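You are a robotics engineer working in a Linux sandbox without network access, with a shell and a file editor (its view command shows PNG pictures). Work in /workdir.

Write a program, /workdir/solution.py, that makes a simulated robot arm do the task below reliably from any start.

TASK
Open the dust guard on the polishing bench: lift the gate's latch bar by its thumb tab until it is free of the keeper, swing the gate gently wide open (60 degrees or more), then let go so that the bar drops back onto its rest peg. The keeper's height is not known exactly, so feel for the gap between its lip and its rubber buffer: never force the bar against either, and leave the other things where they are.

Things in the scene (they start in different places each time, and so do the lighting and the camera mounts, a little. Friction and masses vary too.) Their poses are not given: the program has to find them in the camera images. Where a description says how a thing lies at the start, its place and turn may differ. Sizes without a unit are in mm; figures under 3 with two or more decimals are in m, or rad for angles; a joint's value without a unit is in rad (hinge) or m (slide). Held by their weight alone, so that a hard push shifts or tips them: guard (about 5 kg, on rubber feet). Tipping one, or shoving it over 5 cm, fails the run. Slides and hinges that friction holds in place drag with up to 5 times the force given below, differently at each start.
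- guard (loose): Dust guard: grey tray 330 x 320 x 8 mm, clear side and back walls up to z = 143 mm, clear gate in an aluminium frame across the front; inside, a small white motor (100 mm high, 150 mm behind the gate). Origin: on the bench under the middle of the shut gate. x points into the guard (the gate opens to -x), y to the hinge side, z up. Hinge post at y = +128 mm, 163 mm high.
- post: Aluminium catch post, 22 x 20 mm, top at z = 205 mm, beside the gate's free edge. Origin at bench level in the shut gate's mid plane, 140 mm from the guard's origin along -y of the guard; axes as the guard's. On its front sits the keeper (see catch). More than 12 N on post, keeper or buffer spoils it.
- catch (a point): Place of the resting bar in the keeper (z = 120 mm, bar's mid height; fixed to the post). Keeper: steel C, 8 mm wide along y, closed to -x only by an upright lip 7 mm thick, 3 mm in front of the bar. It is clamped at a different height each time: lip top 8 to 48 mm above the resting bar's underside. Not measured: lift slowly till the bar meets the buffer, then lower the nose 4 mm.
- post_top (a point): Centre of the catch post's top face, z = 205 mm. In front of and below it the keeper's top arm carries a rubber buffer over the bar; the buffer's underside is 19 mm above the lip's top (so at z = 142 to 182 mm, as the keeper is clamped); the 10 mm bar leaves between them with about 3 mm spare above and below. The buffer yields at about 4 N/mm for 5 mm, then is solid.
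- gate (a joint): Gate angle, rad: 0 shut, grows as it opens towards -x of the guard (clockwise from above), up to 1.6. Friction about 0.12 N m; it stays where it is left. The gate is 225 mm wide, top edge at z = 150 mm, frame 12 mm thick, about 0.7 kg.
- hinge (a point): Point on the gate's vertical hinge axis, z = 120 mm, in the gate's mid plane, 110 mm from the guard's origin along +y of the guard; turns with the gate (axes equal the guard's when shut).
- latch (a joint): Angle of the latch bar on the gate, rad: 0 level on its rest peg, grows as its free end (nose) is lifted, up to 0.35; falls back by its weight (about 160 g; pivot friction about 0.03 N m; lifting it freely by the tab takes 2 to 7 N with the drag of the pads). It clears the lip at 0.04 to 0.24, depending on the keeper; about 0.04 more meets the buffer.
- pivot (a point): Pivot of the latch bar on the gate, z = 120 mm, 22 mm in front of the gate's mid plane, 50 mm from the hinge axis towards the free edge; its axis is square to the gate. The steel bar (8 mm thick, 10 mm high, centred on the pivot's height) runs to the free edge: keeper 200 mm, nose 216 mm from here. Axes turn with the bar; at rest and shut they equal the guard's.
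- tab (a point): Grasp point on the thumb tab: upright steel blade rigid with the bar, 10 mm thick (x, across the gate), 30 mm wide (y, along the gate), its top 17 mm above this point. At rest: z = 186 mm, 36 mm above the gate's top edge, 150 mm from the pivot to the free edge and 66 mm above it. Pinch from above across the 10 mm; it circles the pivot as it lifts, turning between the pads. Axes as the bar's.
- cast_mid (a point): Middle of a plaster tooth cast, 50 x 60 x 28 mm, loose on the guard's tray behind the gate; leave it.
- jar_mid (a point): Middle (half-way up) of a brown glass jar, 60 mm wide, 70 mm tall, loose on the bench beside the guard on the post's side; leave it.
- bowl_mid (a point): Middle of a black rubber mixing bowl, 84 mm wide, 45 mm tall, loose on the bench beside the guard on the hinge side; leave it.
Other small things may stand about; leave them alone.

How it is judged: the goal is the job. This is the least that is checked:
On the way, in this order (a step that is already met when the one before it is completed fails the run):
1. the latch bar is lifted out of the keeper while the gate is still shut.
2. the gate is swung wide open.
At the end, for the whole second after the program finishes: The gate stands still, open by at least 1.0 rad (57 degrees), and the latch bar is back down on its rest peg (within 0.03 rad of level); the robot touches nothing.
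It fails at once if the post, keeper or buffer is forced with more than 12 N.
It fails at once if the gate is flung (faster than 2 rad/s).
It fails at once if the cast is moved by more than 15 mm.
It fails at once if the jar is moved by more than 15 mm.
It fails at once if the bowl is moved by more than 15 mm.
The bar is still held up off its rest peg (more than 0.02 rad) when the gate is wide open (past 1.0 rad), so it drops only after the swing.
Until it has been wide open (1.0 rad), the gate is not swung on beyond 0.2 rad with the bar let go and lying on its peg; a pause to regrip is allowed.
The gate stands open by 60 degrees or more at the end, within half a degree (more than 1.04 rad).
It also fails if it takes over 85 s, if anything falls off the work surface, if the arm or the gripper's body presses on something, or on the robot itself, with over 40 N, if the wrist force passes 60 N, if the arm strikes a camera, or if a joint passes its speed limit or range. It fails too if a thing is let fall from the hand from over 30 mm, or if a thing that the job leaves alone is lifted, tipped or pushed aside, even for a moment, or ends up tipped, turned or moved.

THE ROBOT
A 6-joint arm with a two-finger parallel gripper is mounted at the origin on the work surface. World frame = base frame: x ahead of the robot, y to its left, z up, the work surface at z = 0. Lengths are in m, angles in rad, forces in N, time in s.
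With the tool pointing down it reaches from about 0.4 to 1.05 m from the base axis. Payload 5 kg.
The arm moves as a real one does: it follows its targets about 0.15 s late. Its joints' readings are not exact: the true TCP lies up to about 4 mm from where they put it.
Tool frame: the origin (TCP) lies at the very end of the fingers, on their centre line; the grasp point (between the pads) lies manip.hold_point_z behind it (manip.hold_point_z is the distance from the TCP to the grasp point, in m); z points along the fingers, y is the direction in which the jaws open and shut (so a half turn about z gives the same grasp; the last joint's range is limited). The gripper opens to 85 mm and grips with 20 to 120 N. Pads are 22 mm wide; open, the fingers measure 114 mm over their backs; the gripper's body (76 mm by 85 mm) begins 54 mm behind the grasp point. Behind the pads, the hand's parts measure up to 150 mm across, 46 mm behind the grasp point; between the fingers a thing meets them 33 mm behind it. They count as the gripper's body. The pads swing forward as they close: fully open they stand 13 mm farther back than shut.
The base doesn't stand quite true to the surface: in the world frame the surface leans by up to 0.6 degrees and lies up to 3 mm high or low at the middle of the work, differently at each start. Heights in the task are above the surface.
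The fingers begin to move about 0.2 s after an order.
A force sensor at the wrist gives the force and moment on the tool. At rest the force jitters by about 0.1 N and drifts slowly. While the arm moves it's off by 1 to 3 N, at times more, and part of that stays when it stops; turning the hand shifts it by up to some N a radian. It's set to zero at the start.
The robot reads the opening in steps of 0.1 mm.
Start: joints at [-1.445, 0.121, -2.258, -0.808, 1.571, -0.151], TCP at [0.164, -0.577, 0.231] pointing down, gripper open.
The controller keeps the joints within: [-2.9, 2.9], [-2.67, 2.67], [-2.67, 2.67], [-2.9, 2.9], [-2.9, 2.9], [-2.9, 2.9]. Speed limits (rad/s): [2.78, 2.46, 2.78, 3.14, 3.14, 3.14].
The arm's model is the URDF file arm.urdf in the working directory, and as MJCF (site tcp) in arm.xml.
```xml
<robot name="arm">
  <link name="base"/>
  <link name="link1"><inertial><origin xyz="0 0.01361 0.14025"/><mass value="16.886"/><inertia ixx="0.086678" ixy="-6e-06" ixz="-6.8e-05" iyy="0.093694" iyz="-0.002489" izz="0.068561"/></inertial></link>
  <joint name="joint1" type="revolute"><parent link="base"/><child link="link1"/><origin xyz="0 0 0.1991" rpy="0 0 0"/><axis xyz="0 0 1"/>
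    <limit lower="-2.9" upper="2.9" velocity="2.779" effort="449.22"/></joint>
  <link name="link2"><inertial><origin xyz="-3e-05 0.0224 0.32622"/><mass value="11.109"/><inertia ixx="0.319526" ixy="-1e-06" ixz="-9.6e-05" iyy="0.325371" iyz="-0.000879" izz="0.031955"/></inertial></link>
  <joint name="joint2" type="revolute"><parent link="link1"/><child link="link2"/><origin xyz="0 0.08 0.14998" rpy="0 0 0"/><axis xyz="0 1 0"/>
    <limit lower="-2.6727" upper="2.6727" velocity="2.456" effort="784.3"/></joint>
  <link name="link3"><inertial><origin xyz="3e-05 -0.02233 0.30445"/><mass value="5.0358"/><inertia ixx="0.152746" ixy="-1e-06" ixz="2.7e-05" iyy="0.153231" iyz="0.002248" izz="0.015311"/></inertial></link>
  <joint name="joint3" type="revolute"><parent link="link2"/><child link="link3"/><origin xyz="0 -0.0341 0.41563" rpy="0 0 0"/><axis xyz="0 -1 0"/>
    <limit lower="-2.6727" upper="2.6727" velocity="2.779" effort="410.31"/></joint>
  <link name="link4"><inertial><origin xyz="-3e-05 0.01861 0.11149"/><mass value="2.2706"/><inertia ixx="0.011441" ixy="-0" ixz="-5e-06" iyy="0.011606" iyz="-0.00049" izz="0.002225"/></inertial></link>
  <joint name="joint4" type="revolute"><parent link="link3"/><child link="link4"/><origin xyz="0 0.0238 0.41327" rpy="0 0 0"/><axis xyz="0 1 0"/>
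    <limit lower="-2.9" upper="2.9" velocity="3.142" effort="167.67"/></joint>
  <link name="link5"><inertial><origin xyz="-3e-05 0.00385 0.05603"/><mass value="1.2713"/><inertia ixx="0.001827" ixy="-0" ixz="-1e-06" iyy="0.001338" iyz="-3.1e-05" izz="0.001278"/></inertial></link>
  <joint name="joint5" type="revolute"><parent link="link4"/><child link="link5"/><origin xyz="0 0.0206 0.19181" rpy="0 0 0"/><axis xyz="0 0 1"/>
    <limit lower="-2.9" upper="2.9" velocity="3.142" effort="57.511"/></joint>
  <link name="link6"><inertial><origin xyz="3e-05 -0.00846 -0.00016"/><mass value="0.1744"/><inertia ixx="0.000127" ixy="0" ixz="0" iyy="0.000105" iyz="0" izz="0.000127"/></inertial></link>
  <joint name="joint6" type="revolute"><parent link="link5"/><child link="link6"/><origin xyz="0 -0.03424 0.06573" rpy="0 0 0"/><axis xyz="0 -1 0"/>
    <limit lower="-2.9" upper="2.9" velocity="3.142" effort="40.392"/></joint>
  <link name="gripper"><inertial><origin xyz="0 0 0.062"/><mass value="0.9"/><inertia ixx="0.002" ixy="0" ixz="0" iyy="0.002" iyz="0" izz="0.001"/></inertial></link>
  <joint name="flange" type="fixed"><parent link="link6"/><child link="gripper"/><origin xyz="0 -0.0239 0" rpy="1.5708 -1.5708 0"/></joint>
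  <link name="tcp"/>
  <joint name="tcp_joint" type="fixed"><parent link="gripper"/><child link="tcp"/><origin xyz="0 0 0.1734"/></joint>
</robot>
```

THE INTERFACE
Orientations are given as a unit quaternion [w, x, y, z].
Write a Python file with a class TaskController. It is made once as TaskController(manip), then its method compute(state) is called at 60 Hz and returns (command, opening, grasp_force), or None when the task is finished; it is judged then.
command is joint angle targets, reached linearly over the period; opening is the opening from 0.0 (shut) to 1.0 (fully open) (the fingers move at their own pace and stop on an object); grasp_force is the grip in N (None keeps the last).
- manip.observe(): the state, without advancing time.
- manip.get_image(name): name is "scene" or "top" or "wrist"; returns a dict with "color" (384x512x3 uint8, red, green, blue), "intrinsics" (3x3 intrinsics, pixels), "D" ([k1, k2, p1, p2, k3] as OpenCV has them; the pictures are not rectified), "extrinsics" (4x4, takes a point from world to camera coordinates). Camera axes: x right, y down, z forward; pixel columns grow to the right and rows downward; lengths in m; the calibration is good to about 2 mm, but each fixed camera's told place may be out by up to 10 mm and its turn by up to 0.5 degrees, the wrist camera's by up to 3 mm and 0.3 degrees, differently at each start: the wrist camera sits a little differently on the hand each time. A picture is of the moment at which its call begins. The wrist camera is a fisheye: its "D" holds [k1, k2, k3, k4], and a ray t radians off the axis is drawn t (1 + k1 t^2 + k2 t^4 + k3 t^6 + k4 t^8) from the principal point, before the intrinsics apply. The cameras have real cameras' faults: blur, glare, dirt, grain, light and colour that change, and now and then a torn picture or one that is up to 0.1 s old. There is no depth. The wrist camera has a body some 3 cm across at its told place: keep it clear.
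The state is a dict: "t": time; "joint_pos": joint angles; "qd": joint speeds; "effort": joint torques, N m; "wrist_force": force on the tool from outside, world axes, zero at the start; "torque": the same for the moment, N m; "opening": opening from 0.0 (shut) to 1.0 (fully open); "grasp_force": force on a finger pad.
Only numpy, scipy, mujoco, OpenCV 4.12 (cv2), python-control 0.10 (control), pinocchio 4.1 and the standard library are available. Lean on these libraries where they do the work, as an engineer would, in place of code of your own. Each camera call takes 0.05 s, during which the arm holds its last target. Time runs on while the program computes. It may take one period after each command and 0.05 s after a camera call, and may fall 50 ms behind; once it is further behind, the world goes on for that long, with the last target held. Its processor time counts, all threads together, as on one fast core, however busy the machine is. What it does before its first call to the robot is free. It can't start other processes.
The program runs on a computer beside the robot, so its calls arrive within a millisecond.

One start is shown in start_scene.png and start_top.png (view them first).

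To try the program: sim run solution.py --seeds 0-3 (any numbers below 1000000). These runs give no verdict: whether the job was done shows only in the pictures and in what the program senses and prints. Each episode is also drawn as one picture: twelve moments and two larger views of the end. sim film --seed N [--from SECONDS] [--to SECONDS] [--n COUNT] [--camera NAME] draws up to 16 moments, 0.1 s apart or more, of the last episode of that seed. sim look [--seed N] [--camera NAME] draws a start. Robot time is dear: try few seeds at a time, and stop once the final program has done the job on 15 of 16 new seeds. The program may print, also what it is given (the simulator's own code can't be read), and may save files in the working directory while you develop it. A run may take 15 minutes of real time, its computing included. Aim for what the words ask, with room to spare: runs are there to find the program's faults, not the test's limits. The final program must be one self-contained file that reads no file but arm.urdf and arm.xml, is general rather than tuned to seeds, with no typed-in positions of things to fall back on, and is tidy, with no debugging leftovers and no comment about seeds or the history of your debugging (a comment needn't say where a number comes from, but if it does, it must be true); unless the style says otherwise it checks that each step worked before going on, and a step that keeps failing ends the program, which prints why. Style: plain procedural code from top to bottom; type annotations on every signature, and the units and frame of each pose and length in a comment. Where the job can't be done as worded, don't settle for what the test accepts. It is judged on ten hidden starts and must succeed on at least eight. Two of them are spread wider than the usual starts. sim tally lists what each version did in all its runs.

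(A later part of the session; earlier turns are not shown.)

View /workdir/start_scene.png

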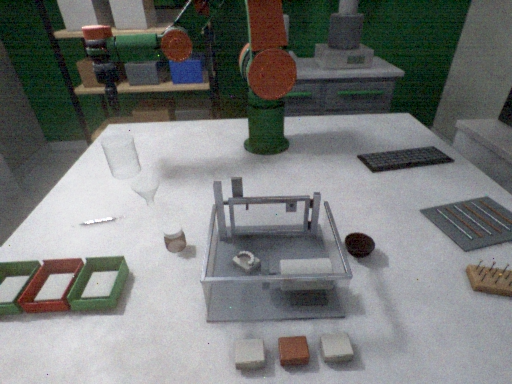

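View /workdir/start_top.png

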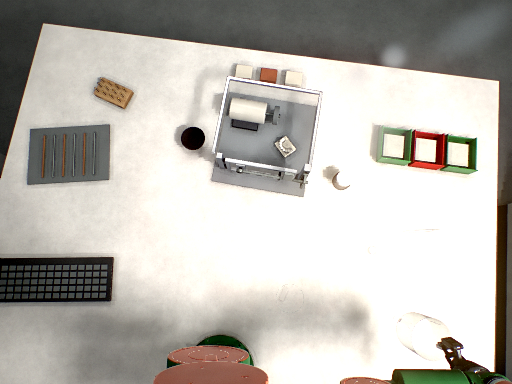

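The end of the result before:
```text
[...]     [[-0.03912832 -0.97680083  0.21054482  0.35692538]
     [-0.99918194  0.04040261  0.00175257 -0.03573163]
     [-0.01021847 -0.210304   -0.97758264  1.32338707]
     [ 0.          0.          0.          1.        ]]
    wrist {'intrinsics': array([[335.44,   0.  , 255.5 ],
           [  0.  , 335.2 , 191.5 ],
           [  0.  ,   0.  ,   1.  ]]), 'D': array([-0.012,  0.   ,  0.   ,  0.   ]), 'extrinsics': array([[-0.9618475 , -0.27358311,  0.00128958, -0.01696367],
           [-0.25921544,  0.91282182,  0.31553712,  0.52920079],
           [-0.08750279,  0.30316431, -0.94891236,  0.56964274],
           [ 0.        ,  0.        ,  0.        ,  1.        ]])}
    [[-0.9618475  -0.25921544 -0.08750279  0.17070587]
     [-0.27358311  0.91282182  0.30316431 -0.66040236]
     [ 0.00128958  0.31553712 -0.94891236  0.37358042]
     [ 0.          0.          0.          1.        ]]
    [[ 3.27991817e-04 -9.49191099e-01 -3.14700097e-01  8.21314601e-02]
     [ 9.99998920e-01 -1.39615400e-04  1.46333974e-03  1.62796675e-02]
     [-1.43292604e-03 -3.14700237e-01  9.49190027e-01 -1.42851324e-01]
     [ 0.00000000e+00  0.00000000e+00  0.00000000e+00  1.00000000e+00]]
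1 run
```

```bash
cd /workdir; cat > dev/v.py <<'E'
import pickle,cv2,numpy as np
d=pickle.load(open('data/p0.pkl','rb'))
a=cv2.resize(d['scene']['color'][160:340,220:410,::-1],None,fx=4,fy=4,interpolation=cv2.INTER_CUBIC)
b=cv2.resize(d['top']['color'][0:180,130:320,::-1],None,fx=4,fy=4,interpolation=cv2.INTER_CUBIC)
cv2.imwrite('pics/a.png',np.hstack([a,b]))
E
python dev/v.py
```

View /workdir/pics/a.png

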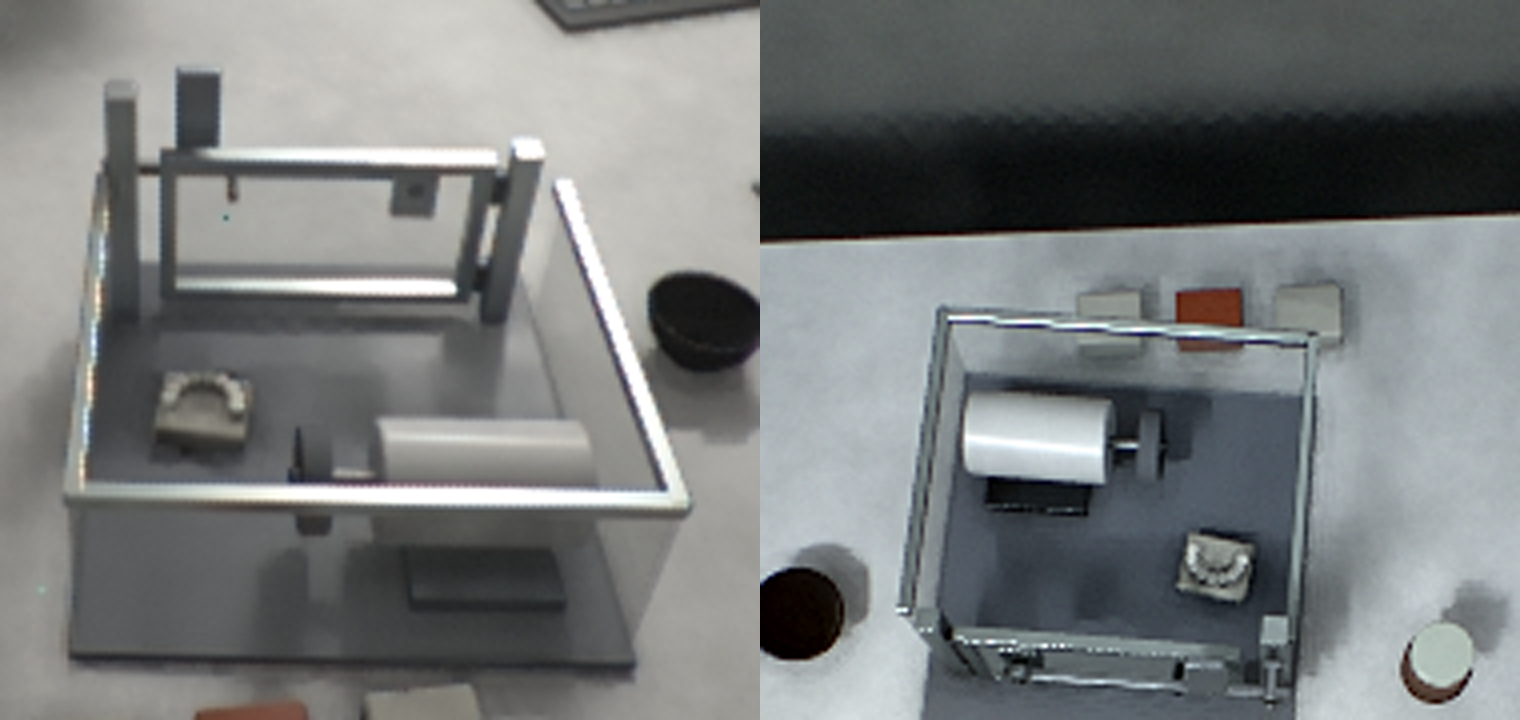

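```bash
cd /workdir; cat > dev/tri.py <<'E'
import pickle,cv2,numpy as np
d=pickle.load(open('data/p0.pkl','rb'))
def ray(im,uv):
    n=cv2.undistortPoints(np.array([[uv]],float),im['intrinsics'],im['D'])[0,0]
    T=np.linalg.inv(im['extrinsics']); v=T[:3,:3]@np.r_[n,1]; return T[:3,3],v/np.linalg.norm(v)
S=lambda x,y:(220+(x+.5)/4-.5,160+(y+.5)/4-.5); P=lambda x,y:(130+(x-760+.5)/4-.5,(y+.5)/4-.5)
def atz(im,uv,z):
    o,v=ray(im,uv); return o+v*(z-o[2])/v[2]
for n,s,p,z in [('post',S(121,88),P(1274,626),.205),('hp',S(527,148),P(925,620),.163),('tab',S(199,69),P(1205,665),.203),('railBR',S(74,493),P(1313,338),.143),('railBL',S(682,505),P(944,315),.143),('railFL',S(562,184),P(905,610),.143),('trayBR',S(71,657),P(1305,396),.008),('trayBL',S(634,662),P(962,373),.008)]:
    print(n,atz(d['scene'],s,z).round(3),atz(d['top'],p,z).round(3))
print(atz(d['scene'],S(105,263),.008))
E
python dev/tri.py
```

```text
post [ 0.666 -0.067  0.205] [ 0.65  -0.051  0.205]
hp [0.696 0.195 0.163] [0.677 0.216 0.163]
tab [ 0.646 -0.015  0.203] [0.623 0.001 0.203]
railBR [ 0.93  -0.109  0.143] [ 0.906 -0.093  0.143]
railBL [0.965 0.187 0.143] [0.939 0.206 0.143]
railFL [0.711 0.218 0.143] [0.691 0.236 0.143]
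trayBR [ 0.935 -0.116  0.008] [ 0.913 -0.09   0.008]
trayBL [0.967 0.194 0.008] [0.948 0.217 0.008]
[ 0.60948943 -0.07865247  0.008     ]
```

```bash
cd /workdir; cat > dev/probe1.py <<'E'
import numpy as np, mujoco, pickle, time
from scipy.spatial.transform import Rotation as Rot
M=mujoco.MjModel.from_xml_path('arm.xml'); D=mujoco.MjData(M)
def fk(q):
    D.qpos[:]=q; mujoco.mj_kinematics(M,D); mujoco.mj_comPos(M,D)
    T=np.eye(4); T[:3,:3]=D.site_xmat[0].reshape(3,3); T[:3,3]=D.site_xpos[0]; return T
def ik(T,q):
    q=q.copy(); J=np.zeros((6,6))
    for i in range(60):
        C=fk(q); e=np.r_[T[:3,3]-C[:3,3],Rot.from_matrix(T[:3,:3]@C[:3,:3].T).as_rotvec()]
        if abs(e).max()<1e-6: break
        mujoco.mj_jacSite(M,D,J[:3],J[3:],0); d=np.linalg.solve(J,e); q+=d*min(1,.3/abs(d).max())
    return q
class TaskController:
    def __init__(s, manip):
        s.m=manip; s.g=s.run()
    def run(s):
        q=s.m.observe()['joint_pos']; out=[]
        G=np.eye(4); G[:3,:3]=Rot.from_euler('z',-0.113).as_matrix(); G[:3,3]=[.675,.08,0]
        R0=np.array([[0,1,0],[1,0,0],[0,0,-1.]])
        T=fk(q); T[2,3]=.42; goals=[(T,1,1.)]
        for p,ry,op,dur in [((-.02,0,.42),0,1,2.5),((-.16,0,.33),-.45,1,1.5),((-.22,-.02,.2),-.9,1,1.5),((-.16,-.09,.27),-.5,1,1.5),((.08,-.03,.33),.3,1,2),((-.022,-.09,.25),0,.4,1.5),((-.022,-.09,.25),0,0,.5)]:
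            T=np.eye(4); T[:3,:3]=Rot.from_euler('y',ry).as_matrix()@R0; T[:3,3]=p; goals.append((G@T,op,dur))
        for T,op,dur in goals:
            q1=ik(T,q); n=int(dur*60)
            for i in range(1,n+1):
                u=i/n; yield q+(q1-q)*(10*u**3-15*u**4+6*u**5),op,20.
            q=q1
            for i in range(30): yield q,op,20.
            st=s.m.observe(); im=s.m.get_image('wrist'); im['st']=st; out.append(im)
            X=np.linalg.inv(fk(st['joint_pos']))@np.linalg.inv(im['extrinsics'])
            print(q.round(2),((fk(st['joint_pos'])-T)[:3,3]*1e3).round(2),(X[:3,3]*1e3).round(2),st['wrist_force'].round(2),st['opening'])
        pickle.dump(out,open('data/p1.pkl','wb'))
        yield None
    def compute(s,state):
        return next(s.g)
E
sim run dev/probe1.py --seeds 1; python - <<'E'
import pickle,cv2,numpy as np
d=pickle.load(open('data/p1.pkl','rb'))
I=[cv2.resize(x['color'][...,::-1],None,fx=1.75,fy=1.75,interpolation=cv2.INTER_CUBIC) for x in d]
cv2.imwrite('pics/a.png',np.vstack([np.hstack(I[1:3]),np.hstack(I[3:5])]))
cv2.imwrite('pics/b.png',np.vstack([np.hstack(I[5:7]),np.hstack([I[7],I[0]])]))
E
```

View /workdir/pics/a.png

View /workdir/pics/b.png

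```text
seed 1: ran (17.7 s)
  peaks (forces smoothed over 0.04 s; joint_speed as a share of its limit): {'wrist_N': 2.11, 'joint_speed': 0.76}
  printed:
    [-1.45 -0.15 -1.99 -0.26  1.57 -0.15] [-0.02  0.23 -2.68] [  82.13   16.29 -142.81] [-0.01 -0.08 -0.03] 0.9993208430913348
    [-0.01 -0.   -1.85 -0.28  1.57 -1.47] [ 0.03 -0.51  0.01] [  82.14   16.27 -142.81] [-0.5   1.44  0.04] 0.9993208430913348
    [ 0.05 -0.14 -2.64 -1.38  1.5  -1.43] [ 0.27 -0.01 -0.03] [  82.13   16.28 -142.82] [-0.82  1.64 -0.39] 0.9993208430913348
    [ 0.05  1.35 -2.56 -3.23  1.44 -1.47] [ 9.5000e-01  5.0000e-02 -1.1253e+02] [  82.13   16.28 -142.81] [-1.2   1.66 -0.31] 0.9993208430913348
    [-0.18  0.2  -2.75 -1.89  1.6  -1.63] [38.49 -6.7  34.36] [  82.13   16.28 -142.81] [-1.01  1.42 -0.  ] 0.9993208430913348
    [-0.07  0.42 -1.4   0.05  1.58 -1.53] [-0.47 -0.02 -0.39] [  82.13   16.28 -142.81] [-0.34  1.63  0.16] 0.9993208430913348
    [-0.15  0.17 -2.13 -0.73  1.57 -1.61] [ 0.18  0.08 -0.03] [  82.17   16.43 -143.06] [-0.8   1.65 -0.23] 0.40072599531615927
    [-0.15  0.17 -2.13 -0.73  1.57 -1.61] [-0.03  0.   -0.13] [  82.13   16.28 -142.82] [-0.75  1.45 -0.05] 0.0
seed 1 drawn, picture: /workdir/pics/film_2_1.png
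1 run
```

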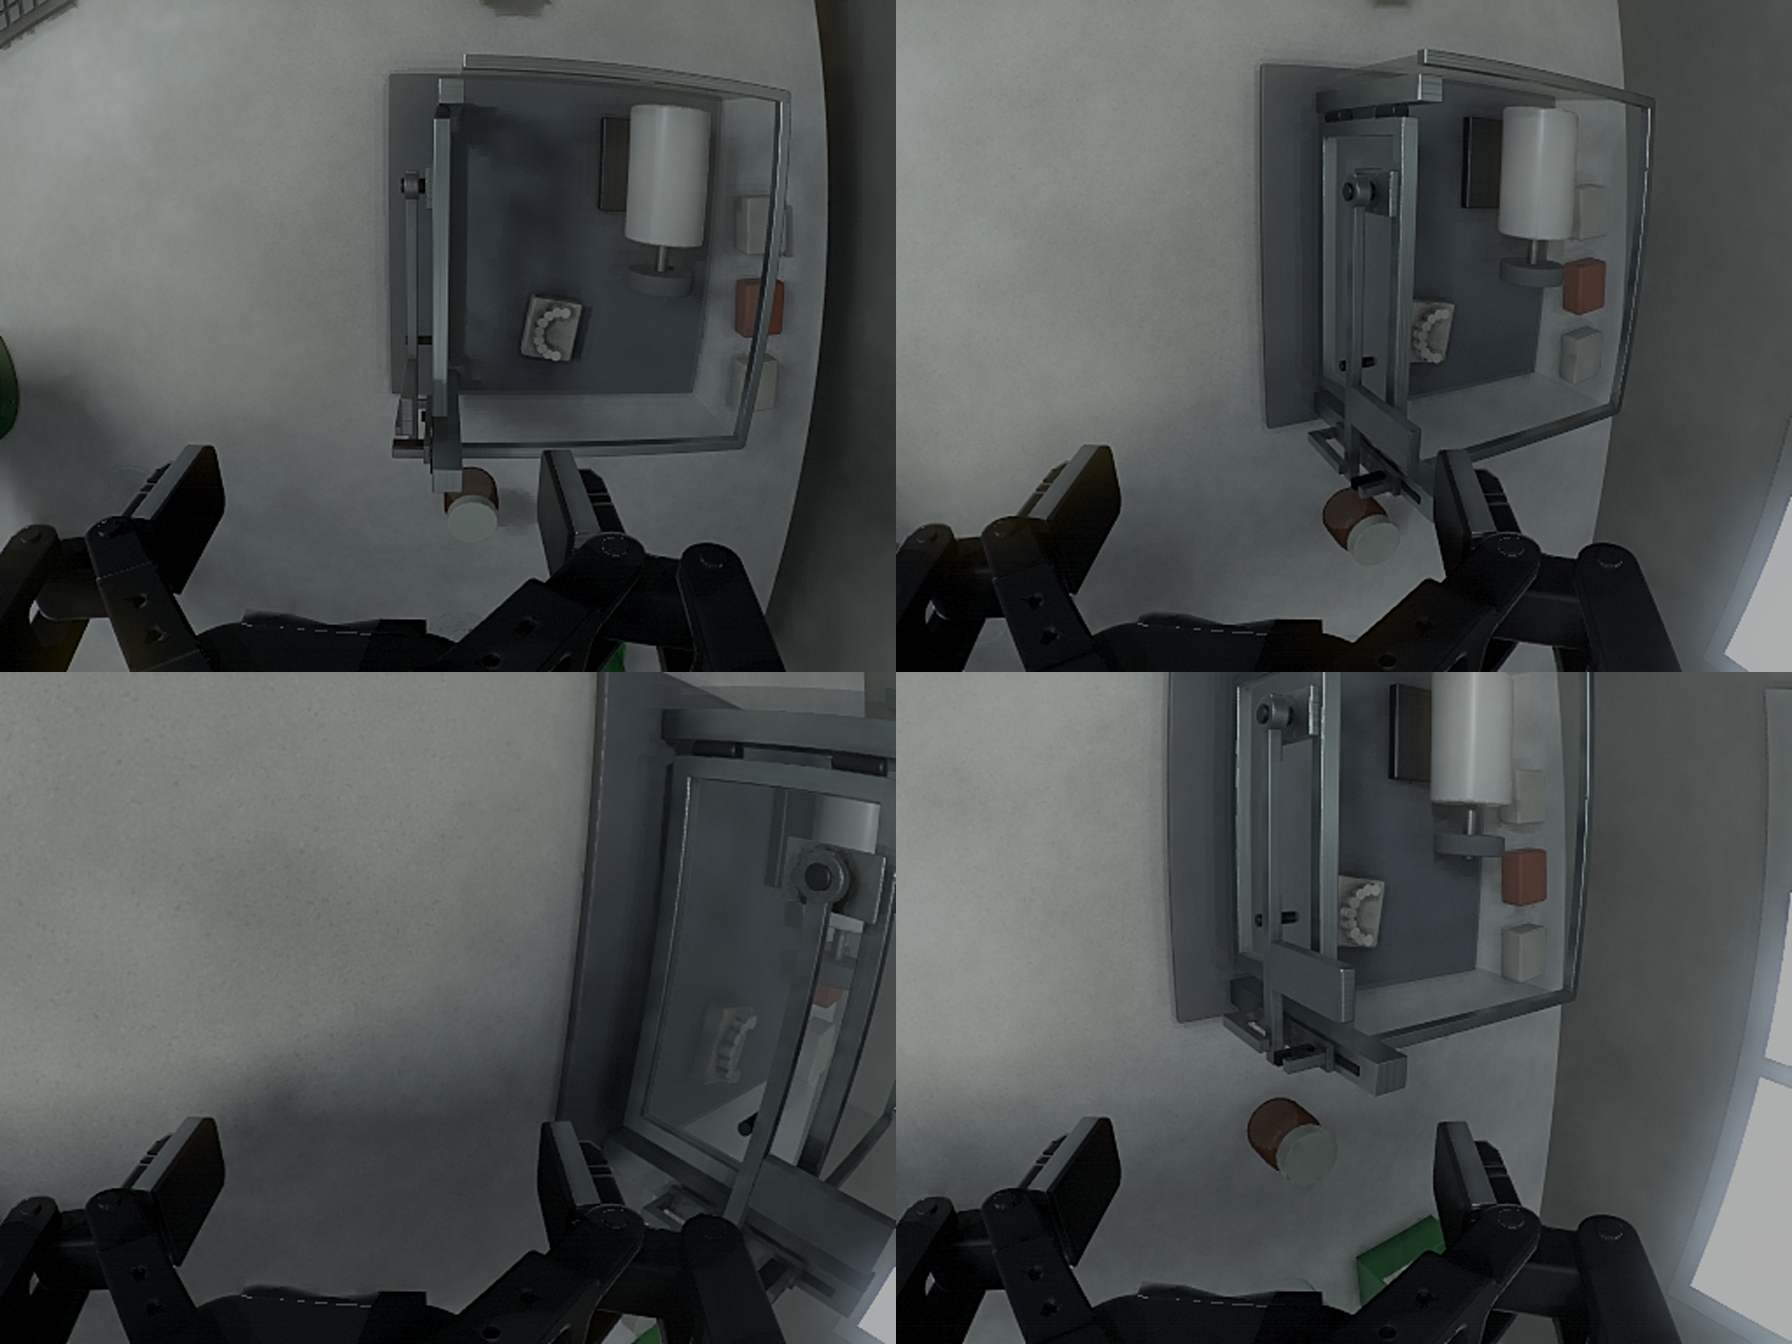

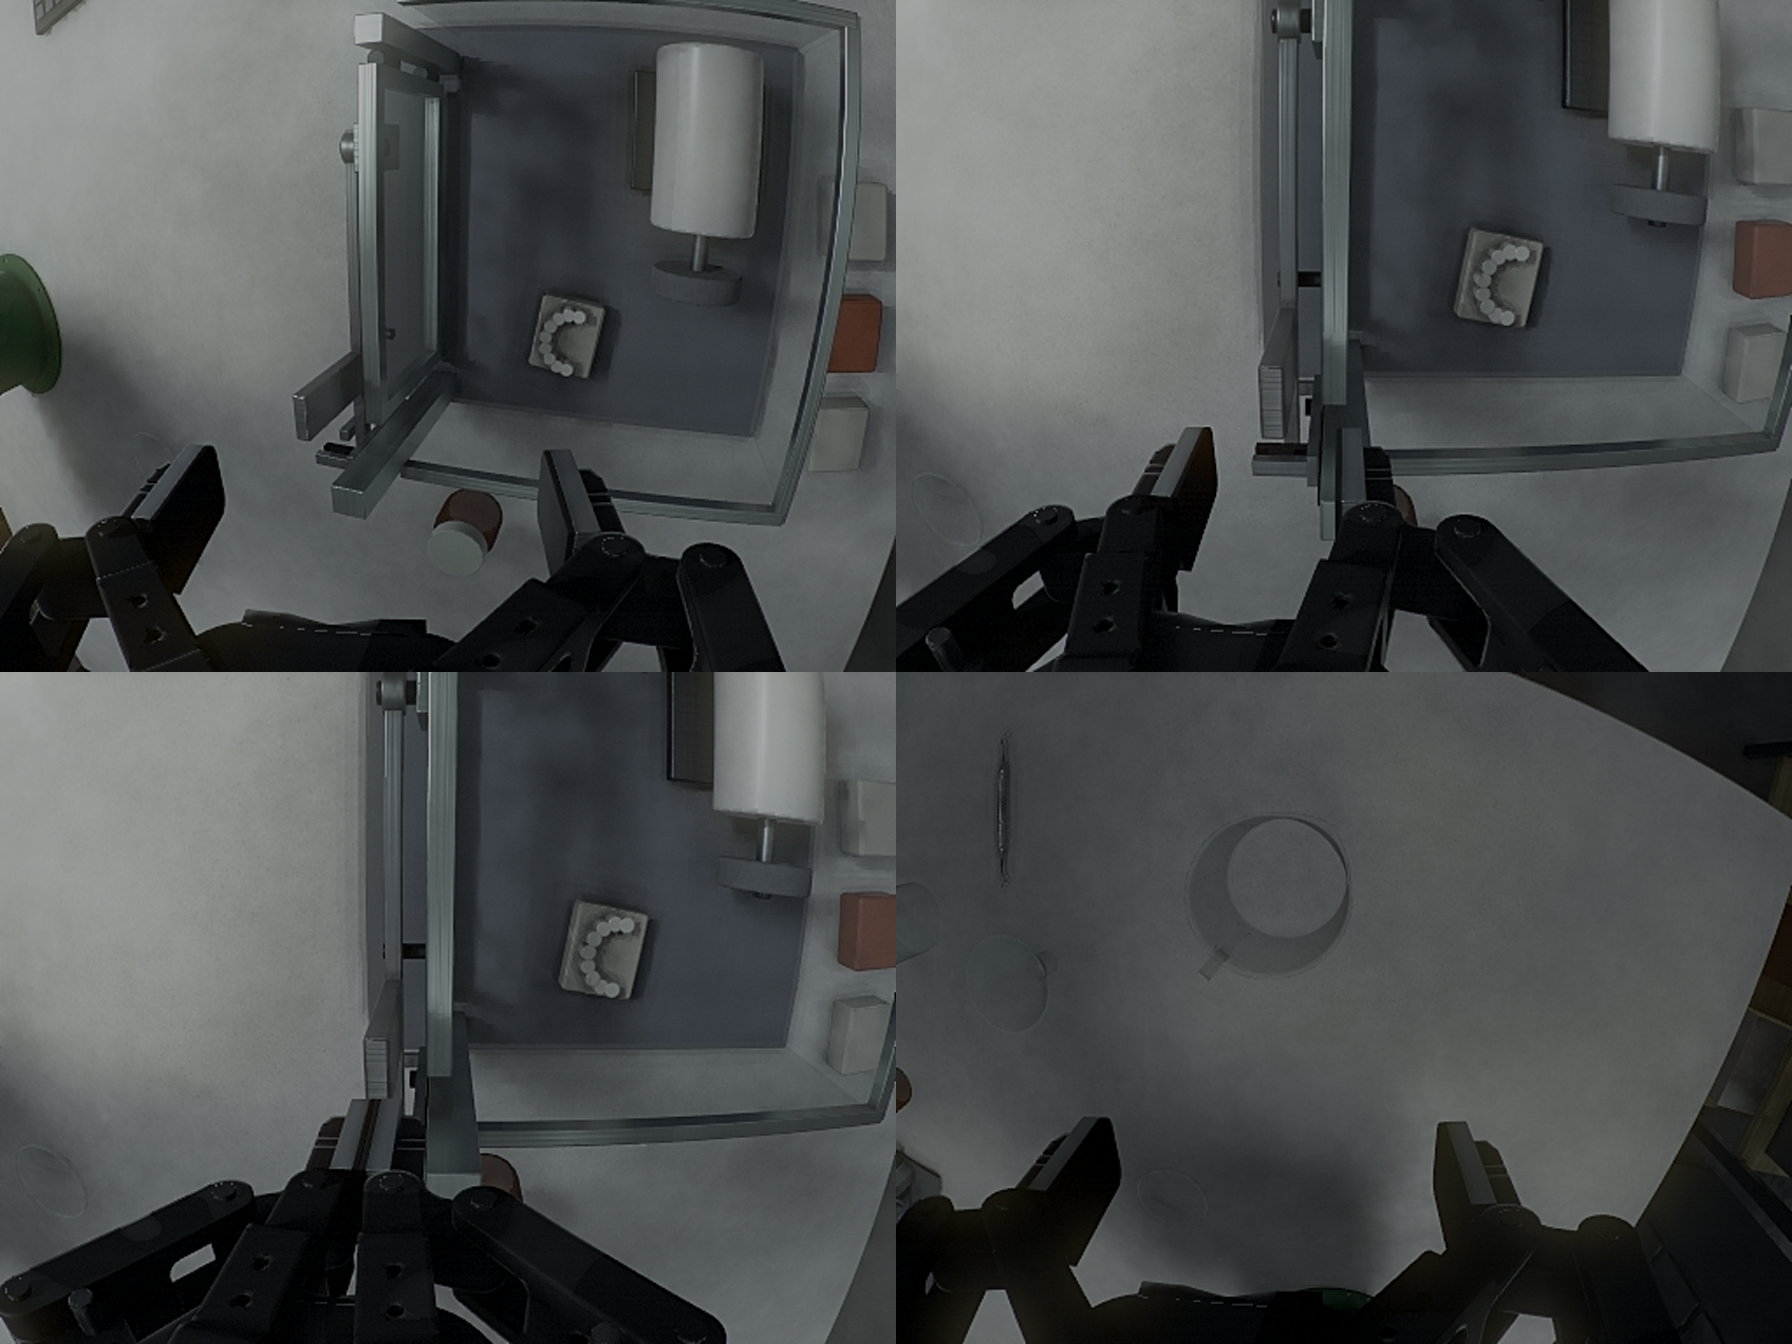

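```bash
cd /workdir; cat > dev/geo.py <<'E'
import pickle,cv2,numpy as np,sys
sys.path.insert(0,'dev')
from probe1 import fk,ik
from scipy.spatial.transform import Rotation as Rot
from scipy.optimize import least_squares
d=pickle.load(open('data/p1.pkl','rb'))
def proj(im,P):
    E=im['extrinsics']; c=P@E[:3,:3].T+E[:3,3]; r=np.hypot(c[:,0],c[:,1]); t=np.arctan2(r,c[:,2]); k=im['D']
    s=t*(1+k[0]*t**2)/r; K=im['intrinsics']; return np.c_[c[:,0]*s*K[0,0]+K[0,2],c[:,1]*s*K[1,1]+K[1,2]]
off={1:(0,0),2:(896,0),3:(0,672),4:(896,672),5:(0,0),6:(896,0)}
pts={'trayFH':{1:(390,74),2:(1262,65)},'trayFP':{1:(392,393),2:(1267,427),4:(1177,1021)},'trayBP':{1:(697,394),2:(1535,373),4:(1476,970),5:(755,436),6:(1680,375)},'trayBH':{1:(722,98),5:(803,52)},
'railFH':{1:(463,55),2:(1420,50)},'railBH':{1:(790,91),2:(1654,99),5:(860,12)},'railBP':{1:(746,448),2:(1621,411),4:(1575,1000),5:(783,524)},
'hpFH':{1:(439,79),2:(1421,73),5:(355,15)},'hpBP':{1:(463,103),2:(1441,101),5:(383,43)},
'postFP':{1:(433,491),4:(1376,1094),5:(334,513)},'postBP':{1:(462,492),4:(1406,1086),5:(364,518)},
'tabBP':{2:(1420,475),4:(1354,1019),5:(309,441),6:(1283,438)},'tabBH':{2:(1420,430),4:(1354,969),5:(307,398),6:(1283,367)},
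'gateBH':{1:(450,118),2:(1417,118),5:(376,63)},'gateBP':{1:(447,416),5:(381,424),6:(1346,404)}}
W={}
for n,o in pts.items():
    f=lambda p:np.concatenate([proj(d[v],p[None])[0]-((np.array(u)-off[v]+.5)/1.75-.5) for v,u in o.items()])
    r=least_squares(f,[.7,0,.1]); W[n]=(r.x,abs(r.fun).max())
a=W['gateBH'][0]-W['gateBP'][0]; yaw=np.arctan2(-a[0],a[1]); R=Rot.from_euler('z',yaw).as_matrix()
o=(W['postFP'][0]+W['postBP'][0])/2-R@[0,-.15,.205]; print(o,yaw)
for n,(p,e) in W.items(): print(n,((p-o)@R*1e3).round(1),round(e,1))
R0=np.array([[0,1,0],[1,0,0],[0,0,-1.]])
for z in (.17,.21,.3,.42):
  for x in (.25,.3,.35,.4,.9,1.0):
    T=np.eye(4);T[:3,:3]=R0;T[:3,3]=x,0,z; print(z,x,ik(T,d[6]['st']['joint_pos']).round(2))
E
python dev/geo.py
```

```text
[ 6.72318559e-01  7.42617287e-02 -2.26634640e-04] -0.12238352091935491
trayFH [-55.9 158.5   3.8] 0.4
trayFP [ -57.7 -160.4    3.2] 0.7
trayBP [ 276.5 -163.8    0.9] 1.7
trayBH [282.7 158.6 -13.9] 0.0
railFH [  8.7 155.9 136.3] 0.3
railBH [272.3 156.  138.4] 0.7
railBP [ 271.8 -158.6  139.2] 0.9
hpFH [ -7.7 135.5 162.6] 0.4
hpBP [  8.6 118.7 160.6] 0.6
postFP [ -10.2 -150.2  204.8] 1.4
postBP [  10.2 -149.8  205.2] 0.4
tabBP [ -24.3 -105.1  203.1] 3.2
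tabBH [-23.8 -78.  200.4] 0.5
gateBH [ -0.6 108.6 148.3] 0.4
gateBP [  -0.6 -115.2  150.2] 0.3
0.17 0.25 [-0.37 -1.9  -3.    0.46  1.57 -1.94]
0.17 0.3 [-0.31 -0.96 -3.   -0.47  1.57 -1.88]
0.17 0.35 [-0.26 -0.44 -2.91 -0.9   1.57 -1.83]
0.17 0.4 [-0.23 -0.19 -2.8  -1.04  1.57 -1.8 ]
0.17 0.9 [-0.1   0.8  -1.38 -0.61  1.57 -1.67]
0.17 1.0 [-0.09  1.03 -0.93 -0.4   1.57 -1.66]
0.21 0.25 [-0.37 -1.69 -2.91  0.35  1.57 -1.94]
0.21 0.3 [-0.31 -1.13 -2.91 -0.21  1.57 -1.88]
0.21 0.35 [-0.26 -0.69 -2.84 -0.59  1.57 -1.83]
0.21 0.4 [-0.23 -0.4  -2.75 -0.78  1.57 -1.8 ]
0.21 0.9 [-0.1   0.75 -1.36 -0.54  1.57 -1.67]
0.21 1.0 [-0.09  0.99 -0.91 -0.33  1.57 -1.66]
0.3 0.25 [-0.37 -1.47 -2.69  0.34  1.57 -1.94]
0.3 0.3 [-0.31 -1.18 -2.69  0.06  1.57 -1.88]
0.3 0.35 [-0.26 -0.9  -2.66 -0.18  1.57 -1.83]
0.3 0.4 [-0.23 -0.66 -2.59 -0.36  1.57 -1.8 ]
0.3 0.9 [-0.1   0.65 -1.29 -0.37  1.57 -1.67]
0.3 1.0 [-0.09  0.92 -0.82 -0.17  1.57 -1.66]
0.42 0.25 [-0.37 -1.27 -2.39  0.45  1.57 -1.94]
0.42 0.3 [-0.31 -1.09 -2.39  0.27  1.57 -1.88]
0.42 0.35 [-0.26 -0.92 -2.37  0.12  1.57 -1.83]
0.42 0.4 [-0.23 -0.74 -2.32 -0.01  1.57 -1.8 ]
0.42 0.9 [-0.1   0.58 -1.1  -0.11  1.57 -1.67]
0.42 1.0 [-0.09  0.91 -0.55  0.11  1.57 -1.66]
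```

```bash
cd /workdir; cat > dev/ov.py <<'E'
import pickle,cv2,numpy as np,sys
from scipy.spatial.transform import Rotation as Rot
d=pickle.load(open('data/p1.pkl','rb'))
def proj(im,P):
    E=im['extrinsics']; c=P@E[:3,:3].T+E[:3,3]; r=np.hypot(c[:,0],c[:,1]); t=np.arctan2(r,c[:,2]); k=im['D']
    s=t*(1+k[0]*t**2)/r; K=im['intrinsics']; return np.c_[c[:,0]*s*K[0,0]+K[0,2],c[:,1]*s*K[1,1]+K[1,2]]
R=Rot.from_euler('z',-.1224).as_matrix(); o=np.array([.6723,.07426,0])+R@[-.0066,0,0]
B=np.array([[-50,280,-160,160,0,8],[-4,18,-150,-130,8,205],[-1,15,120,136,8,163],[-6,6,-115,110,138,150],[-6,6,-115,110,20,32],[-6,6,-115,-103,32,138],[-6,6,98,110,32,138],[-26,-18,-156,50,115,125],[-27,-17,-105,-75,125,203],[15,279,149,157,135,143],[15,279,-157,-149,135,143],[271,279,-149,149,135,143]])*1e-3
import itertools
def draw(v,box,k):
    im=d[v]; x0,y0,x1,y1=box
    I=cv2.resize((255*(im['color'][y0:y1,x0:x1,::-1]/200.).clip(0,1)**.7).astype('uint8'),None,fx=k,fy=k,interpolation=cv2.INTER_CUBIC)
    for b in B:
        C=np.array(list(itertools.product(b[:2],b[2:4],b[4:])))
        for i,j in itertools.combinations(range(8),2):
            if bin(i^j).count('1')==1:
                P=np.linspace(C[i],C[j],int(np.linalg.norm(C[i]-C[j])/.004)+2)
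                for u in (proj(im,P@R.T+o)-[x0,y0]+.5)*k-.5: cv2.circle(I,(int(round(u[0])),int(round(u[1]))),1,(0,0,255),-1)
    return I
cv2.imwrite('pics/a.png',np.hstack([draw(2,(200,20,460,300),4),draw(5,(150,0,350,280),4)]))
cv2.imwrite('pics/b.png',np.hstack([draw(1,(210,20,460,300),4),draw(4,(140,0,340,280),4)]))
E
python dev/ov.py
```

View /workdir/pics/a.png

View /workdir/pics/b.png

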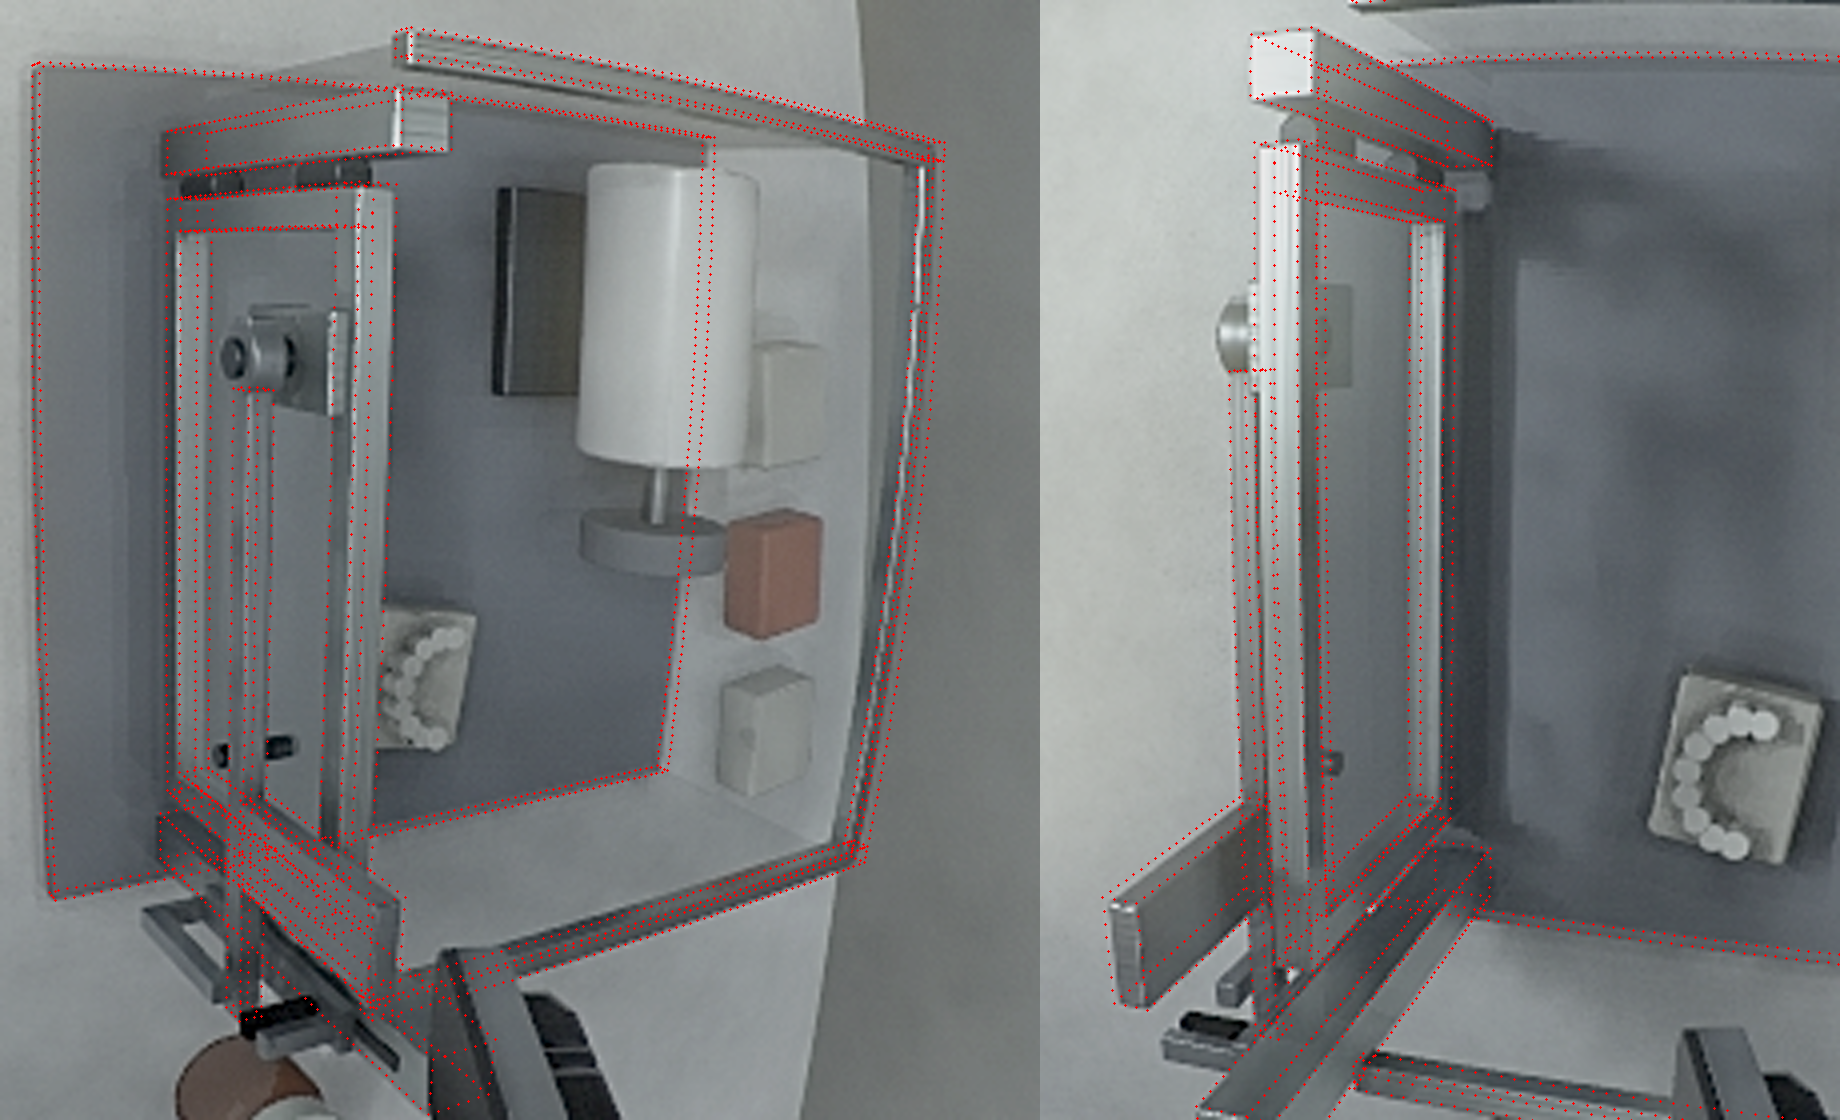

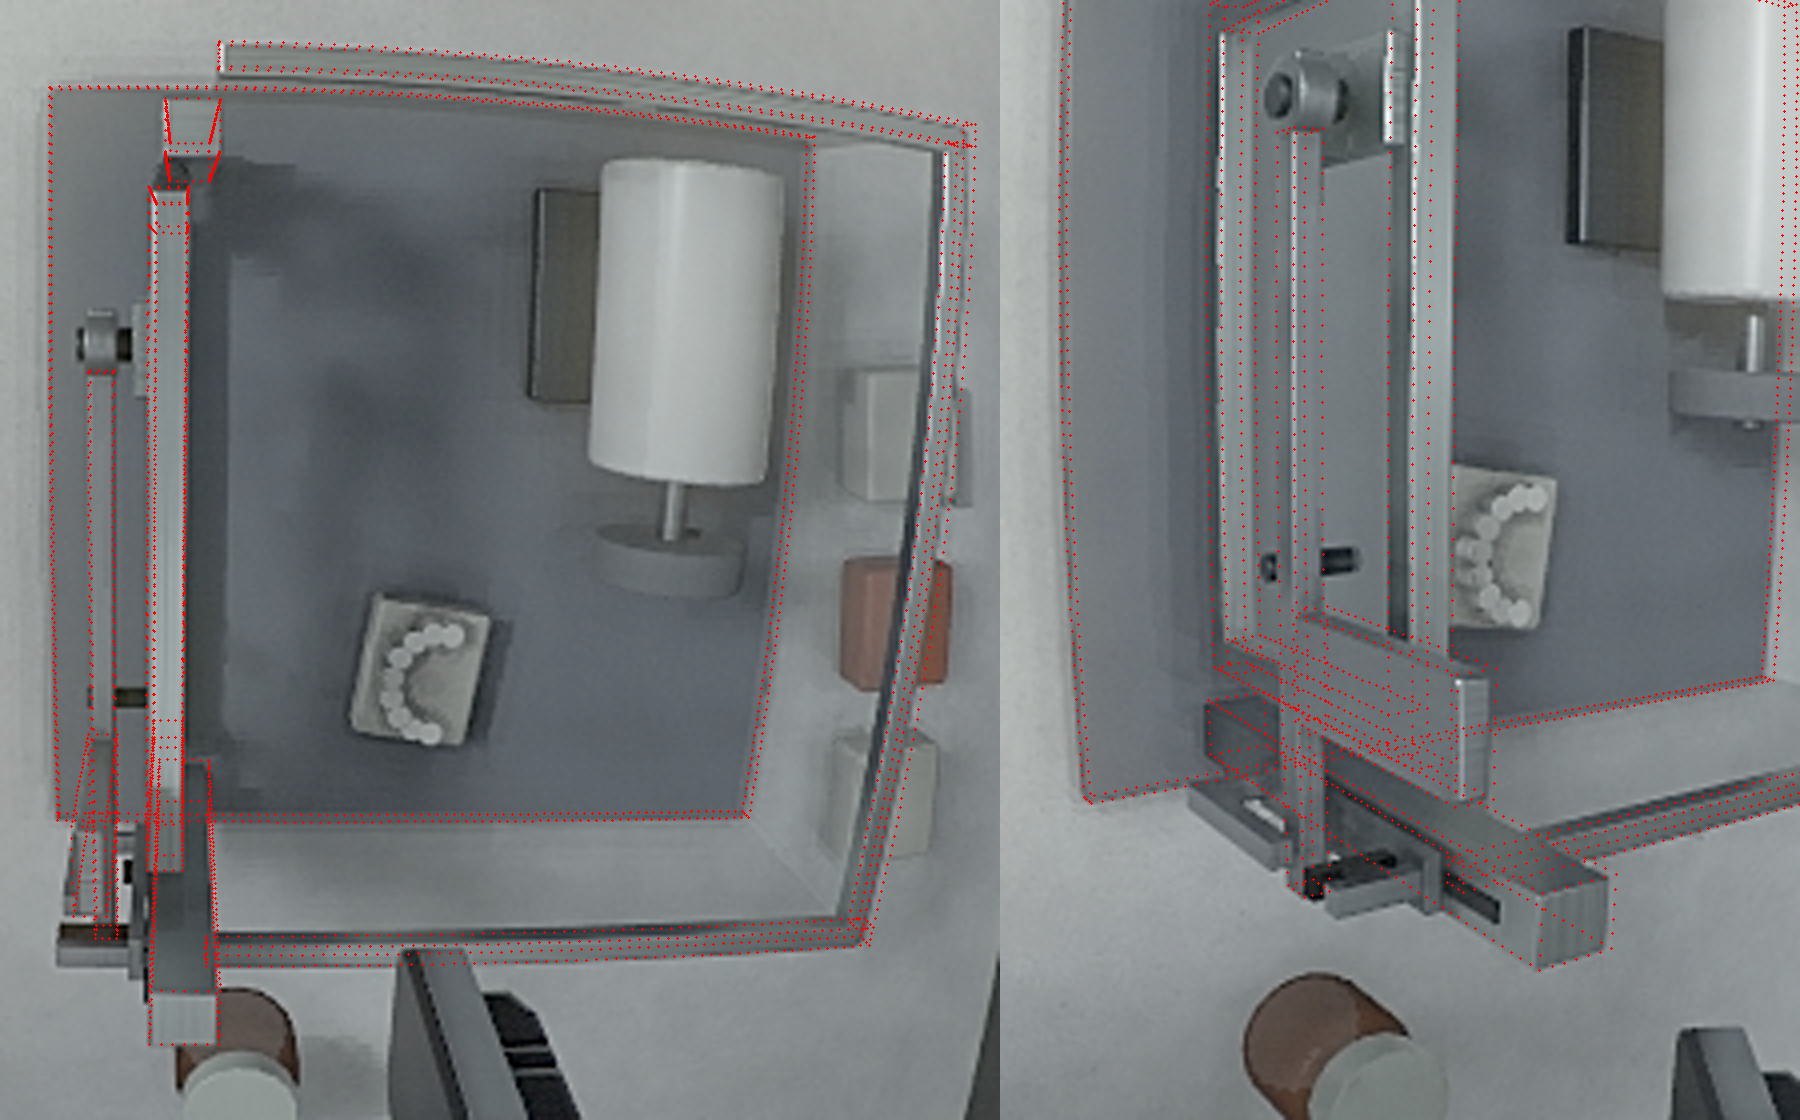

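```bash
cd /workdir; cat > dev/probe2.py <<'E'
import pickle,time
class TaskController:
    def __init__(s, manip): s.m=manip
    def compute(s,state):
        out={n:s.m.get_image(n) for n in ('scene','top','wrist')}; out['st']=state
        pickle.dump(out,open('data/c_%d.pkl'%(time.time()*1000),'wb'))
E
sim run dev/probe2.py --seeds 2-7 | grep seed; python - <<'E'
import pickle,cv2,numpy as np,glob
D=[pickle.load(open(f,'rb')) for f in sorted(glob.glob('data/c_*'))]
I=[d['top']['color'][...,::-1] for d in D];W=[d['wrist']['color'][...,::-1] for d in D]
cv2.imwrite('pics/a.png',np.vstack([np.hstack(I[:3]),np.hstack(I[3:6]),np.hstack(W[:3]),np.hstack(W[3:6])]))
E
```

View /workdir/pics/a.png

```text
seed 2: ran (1.45 s)
seed 3: ran (1.45 s)
seed 4: ran (1.45 s)
seed 5: ran (1.45 s)
seed 6: ran (1.45 s)
seed 7: ran (1.45 s)
```

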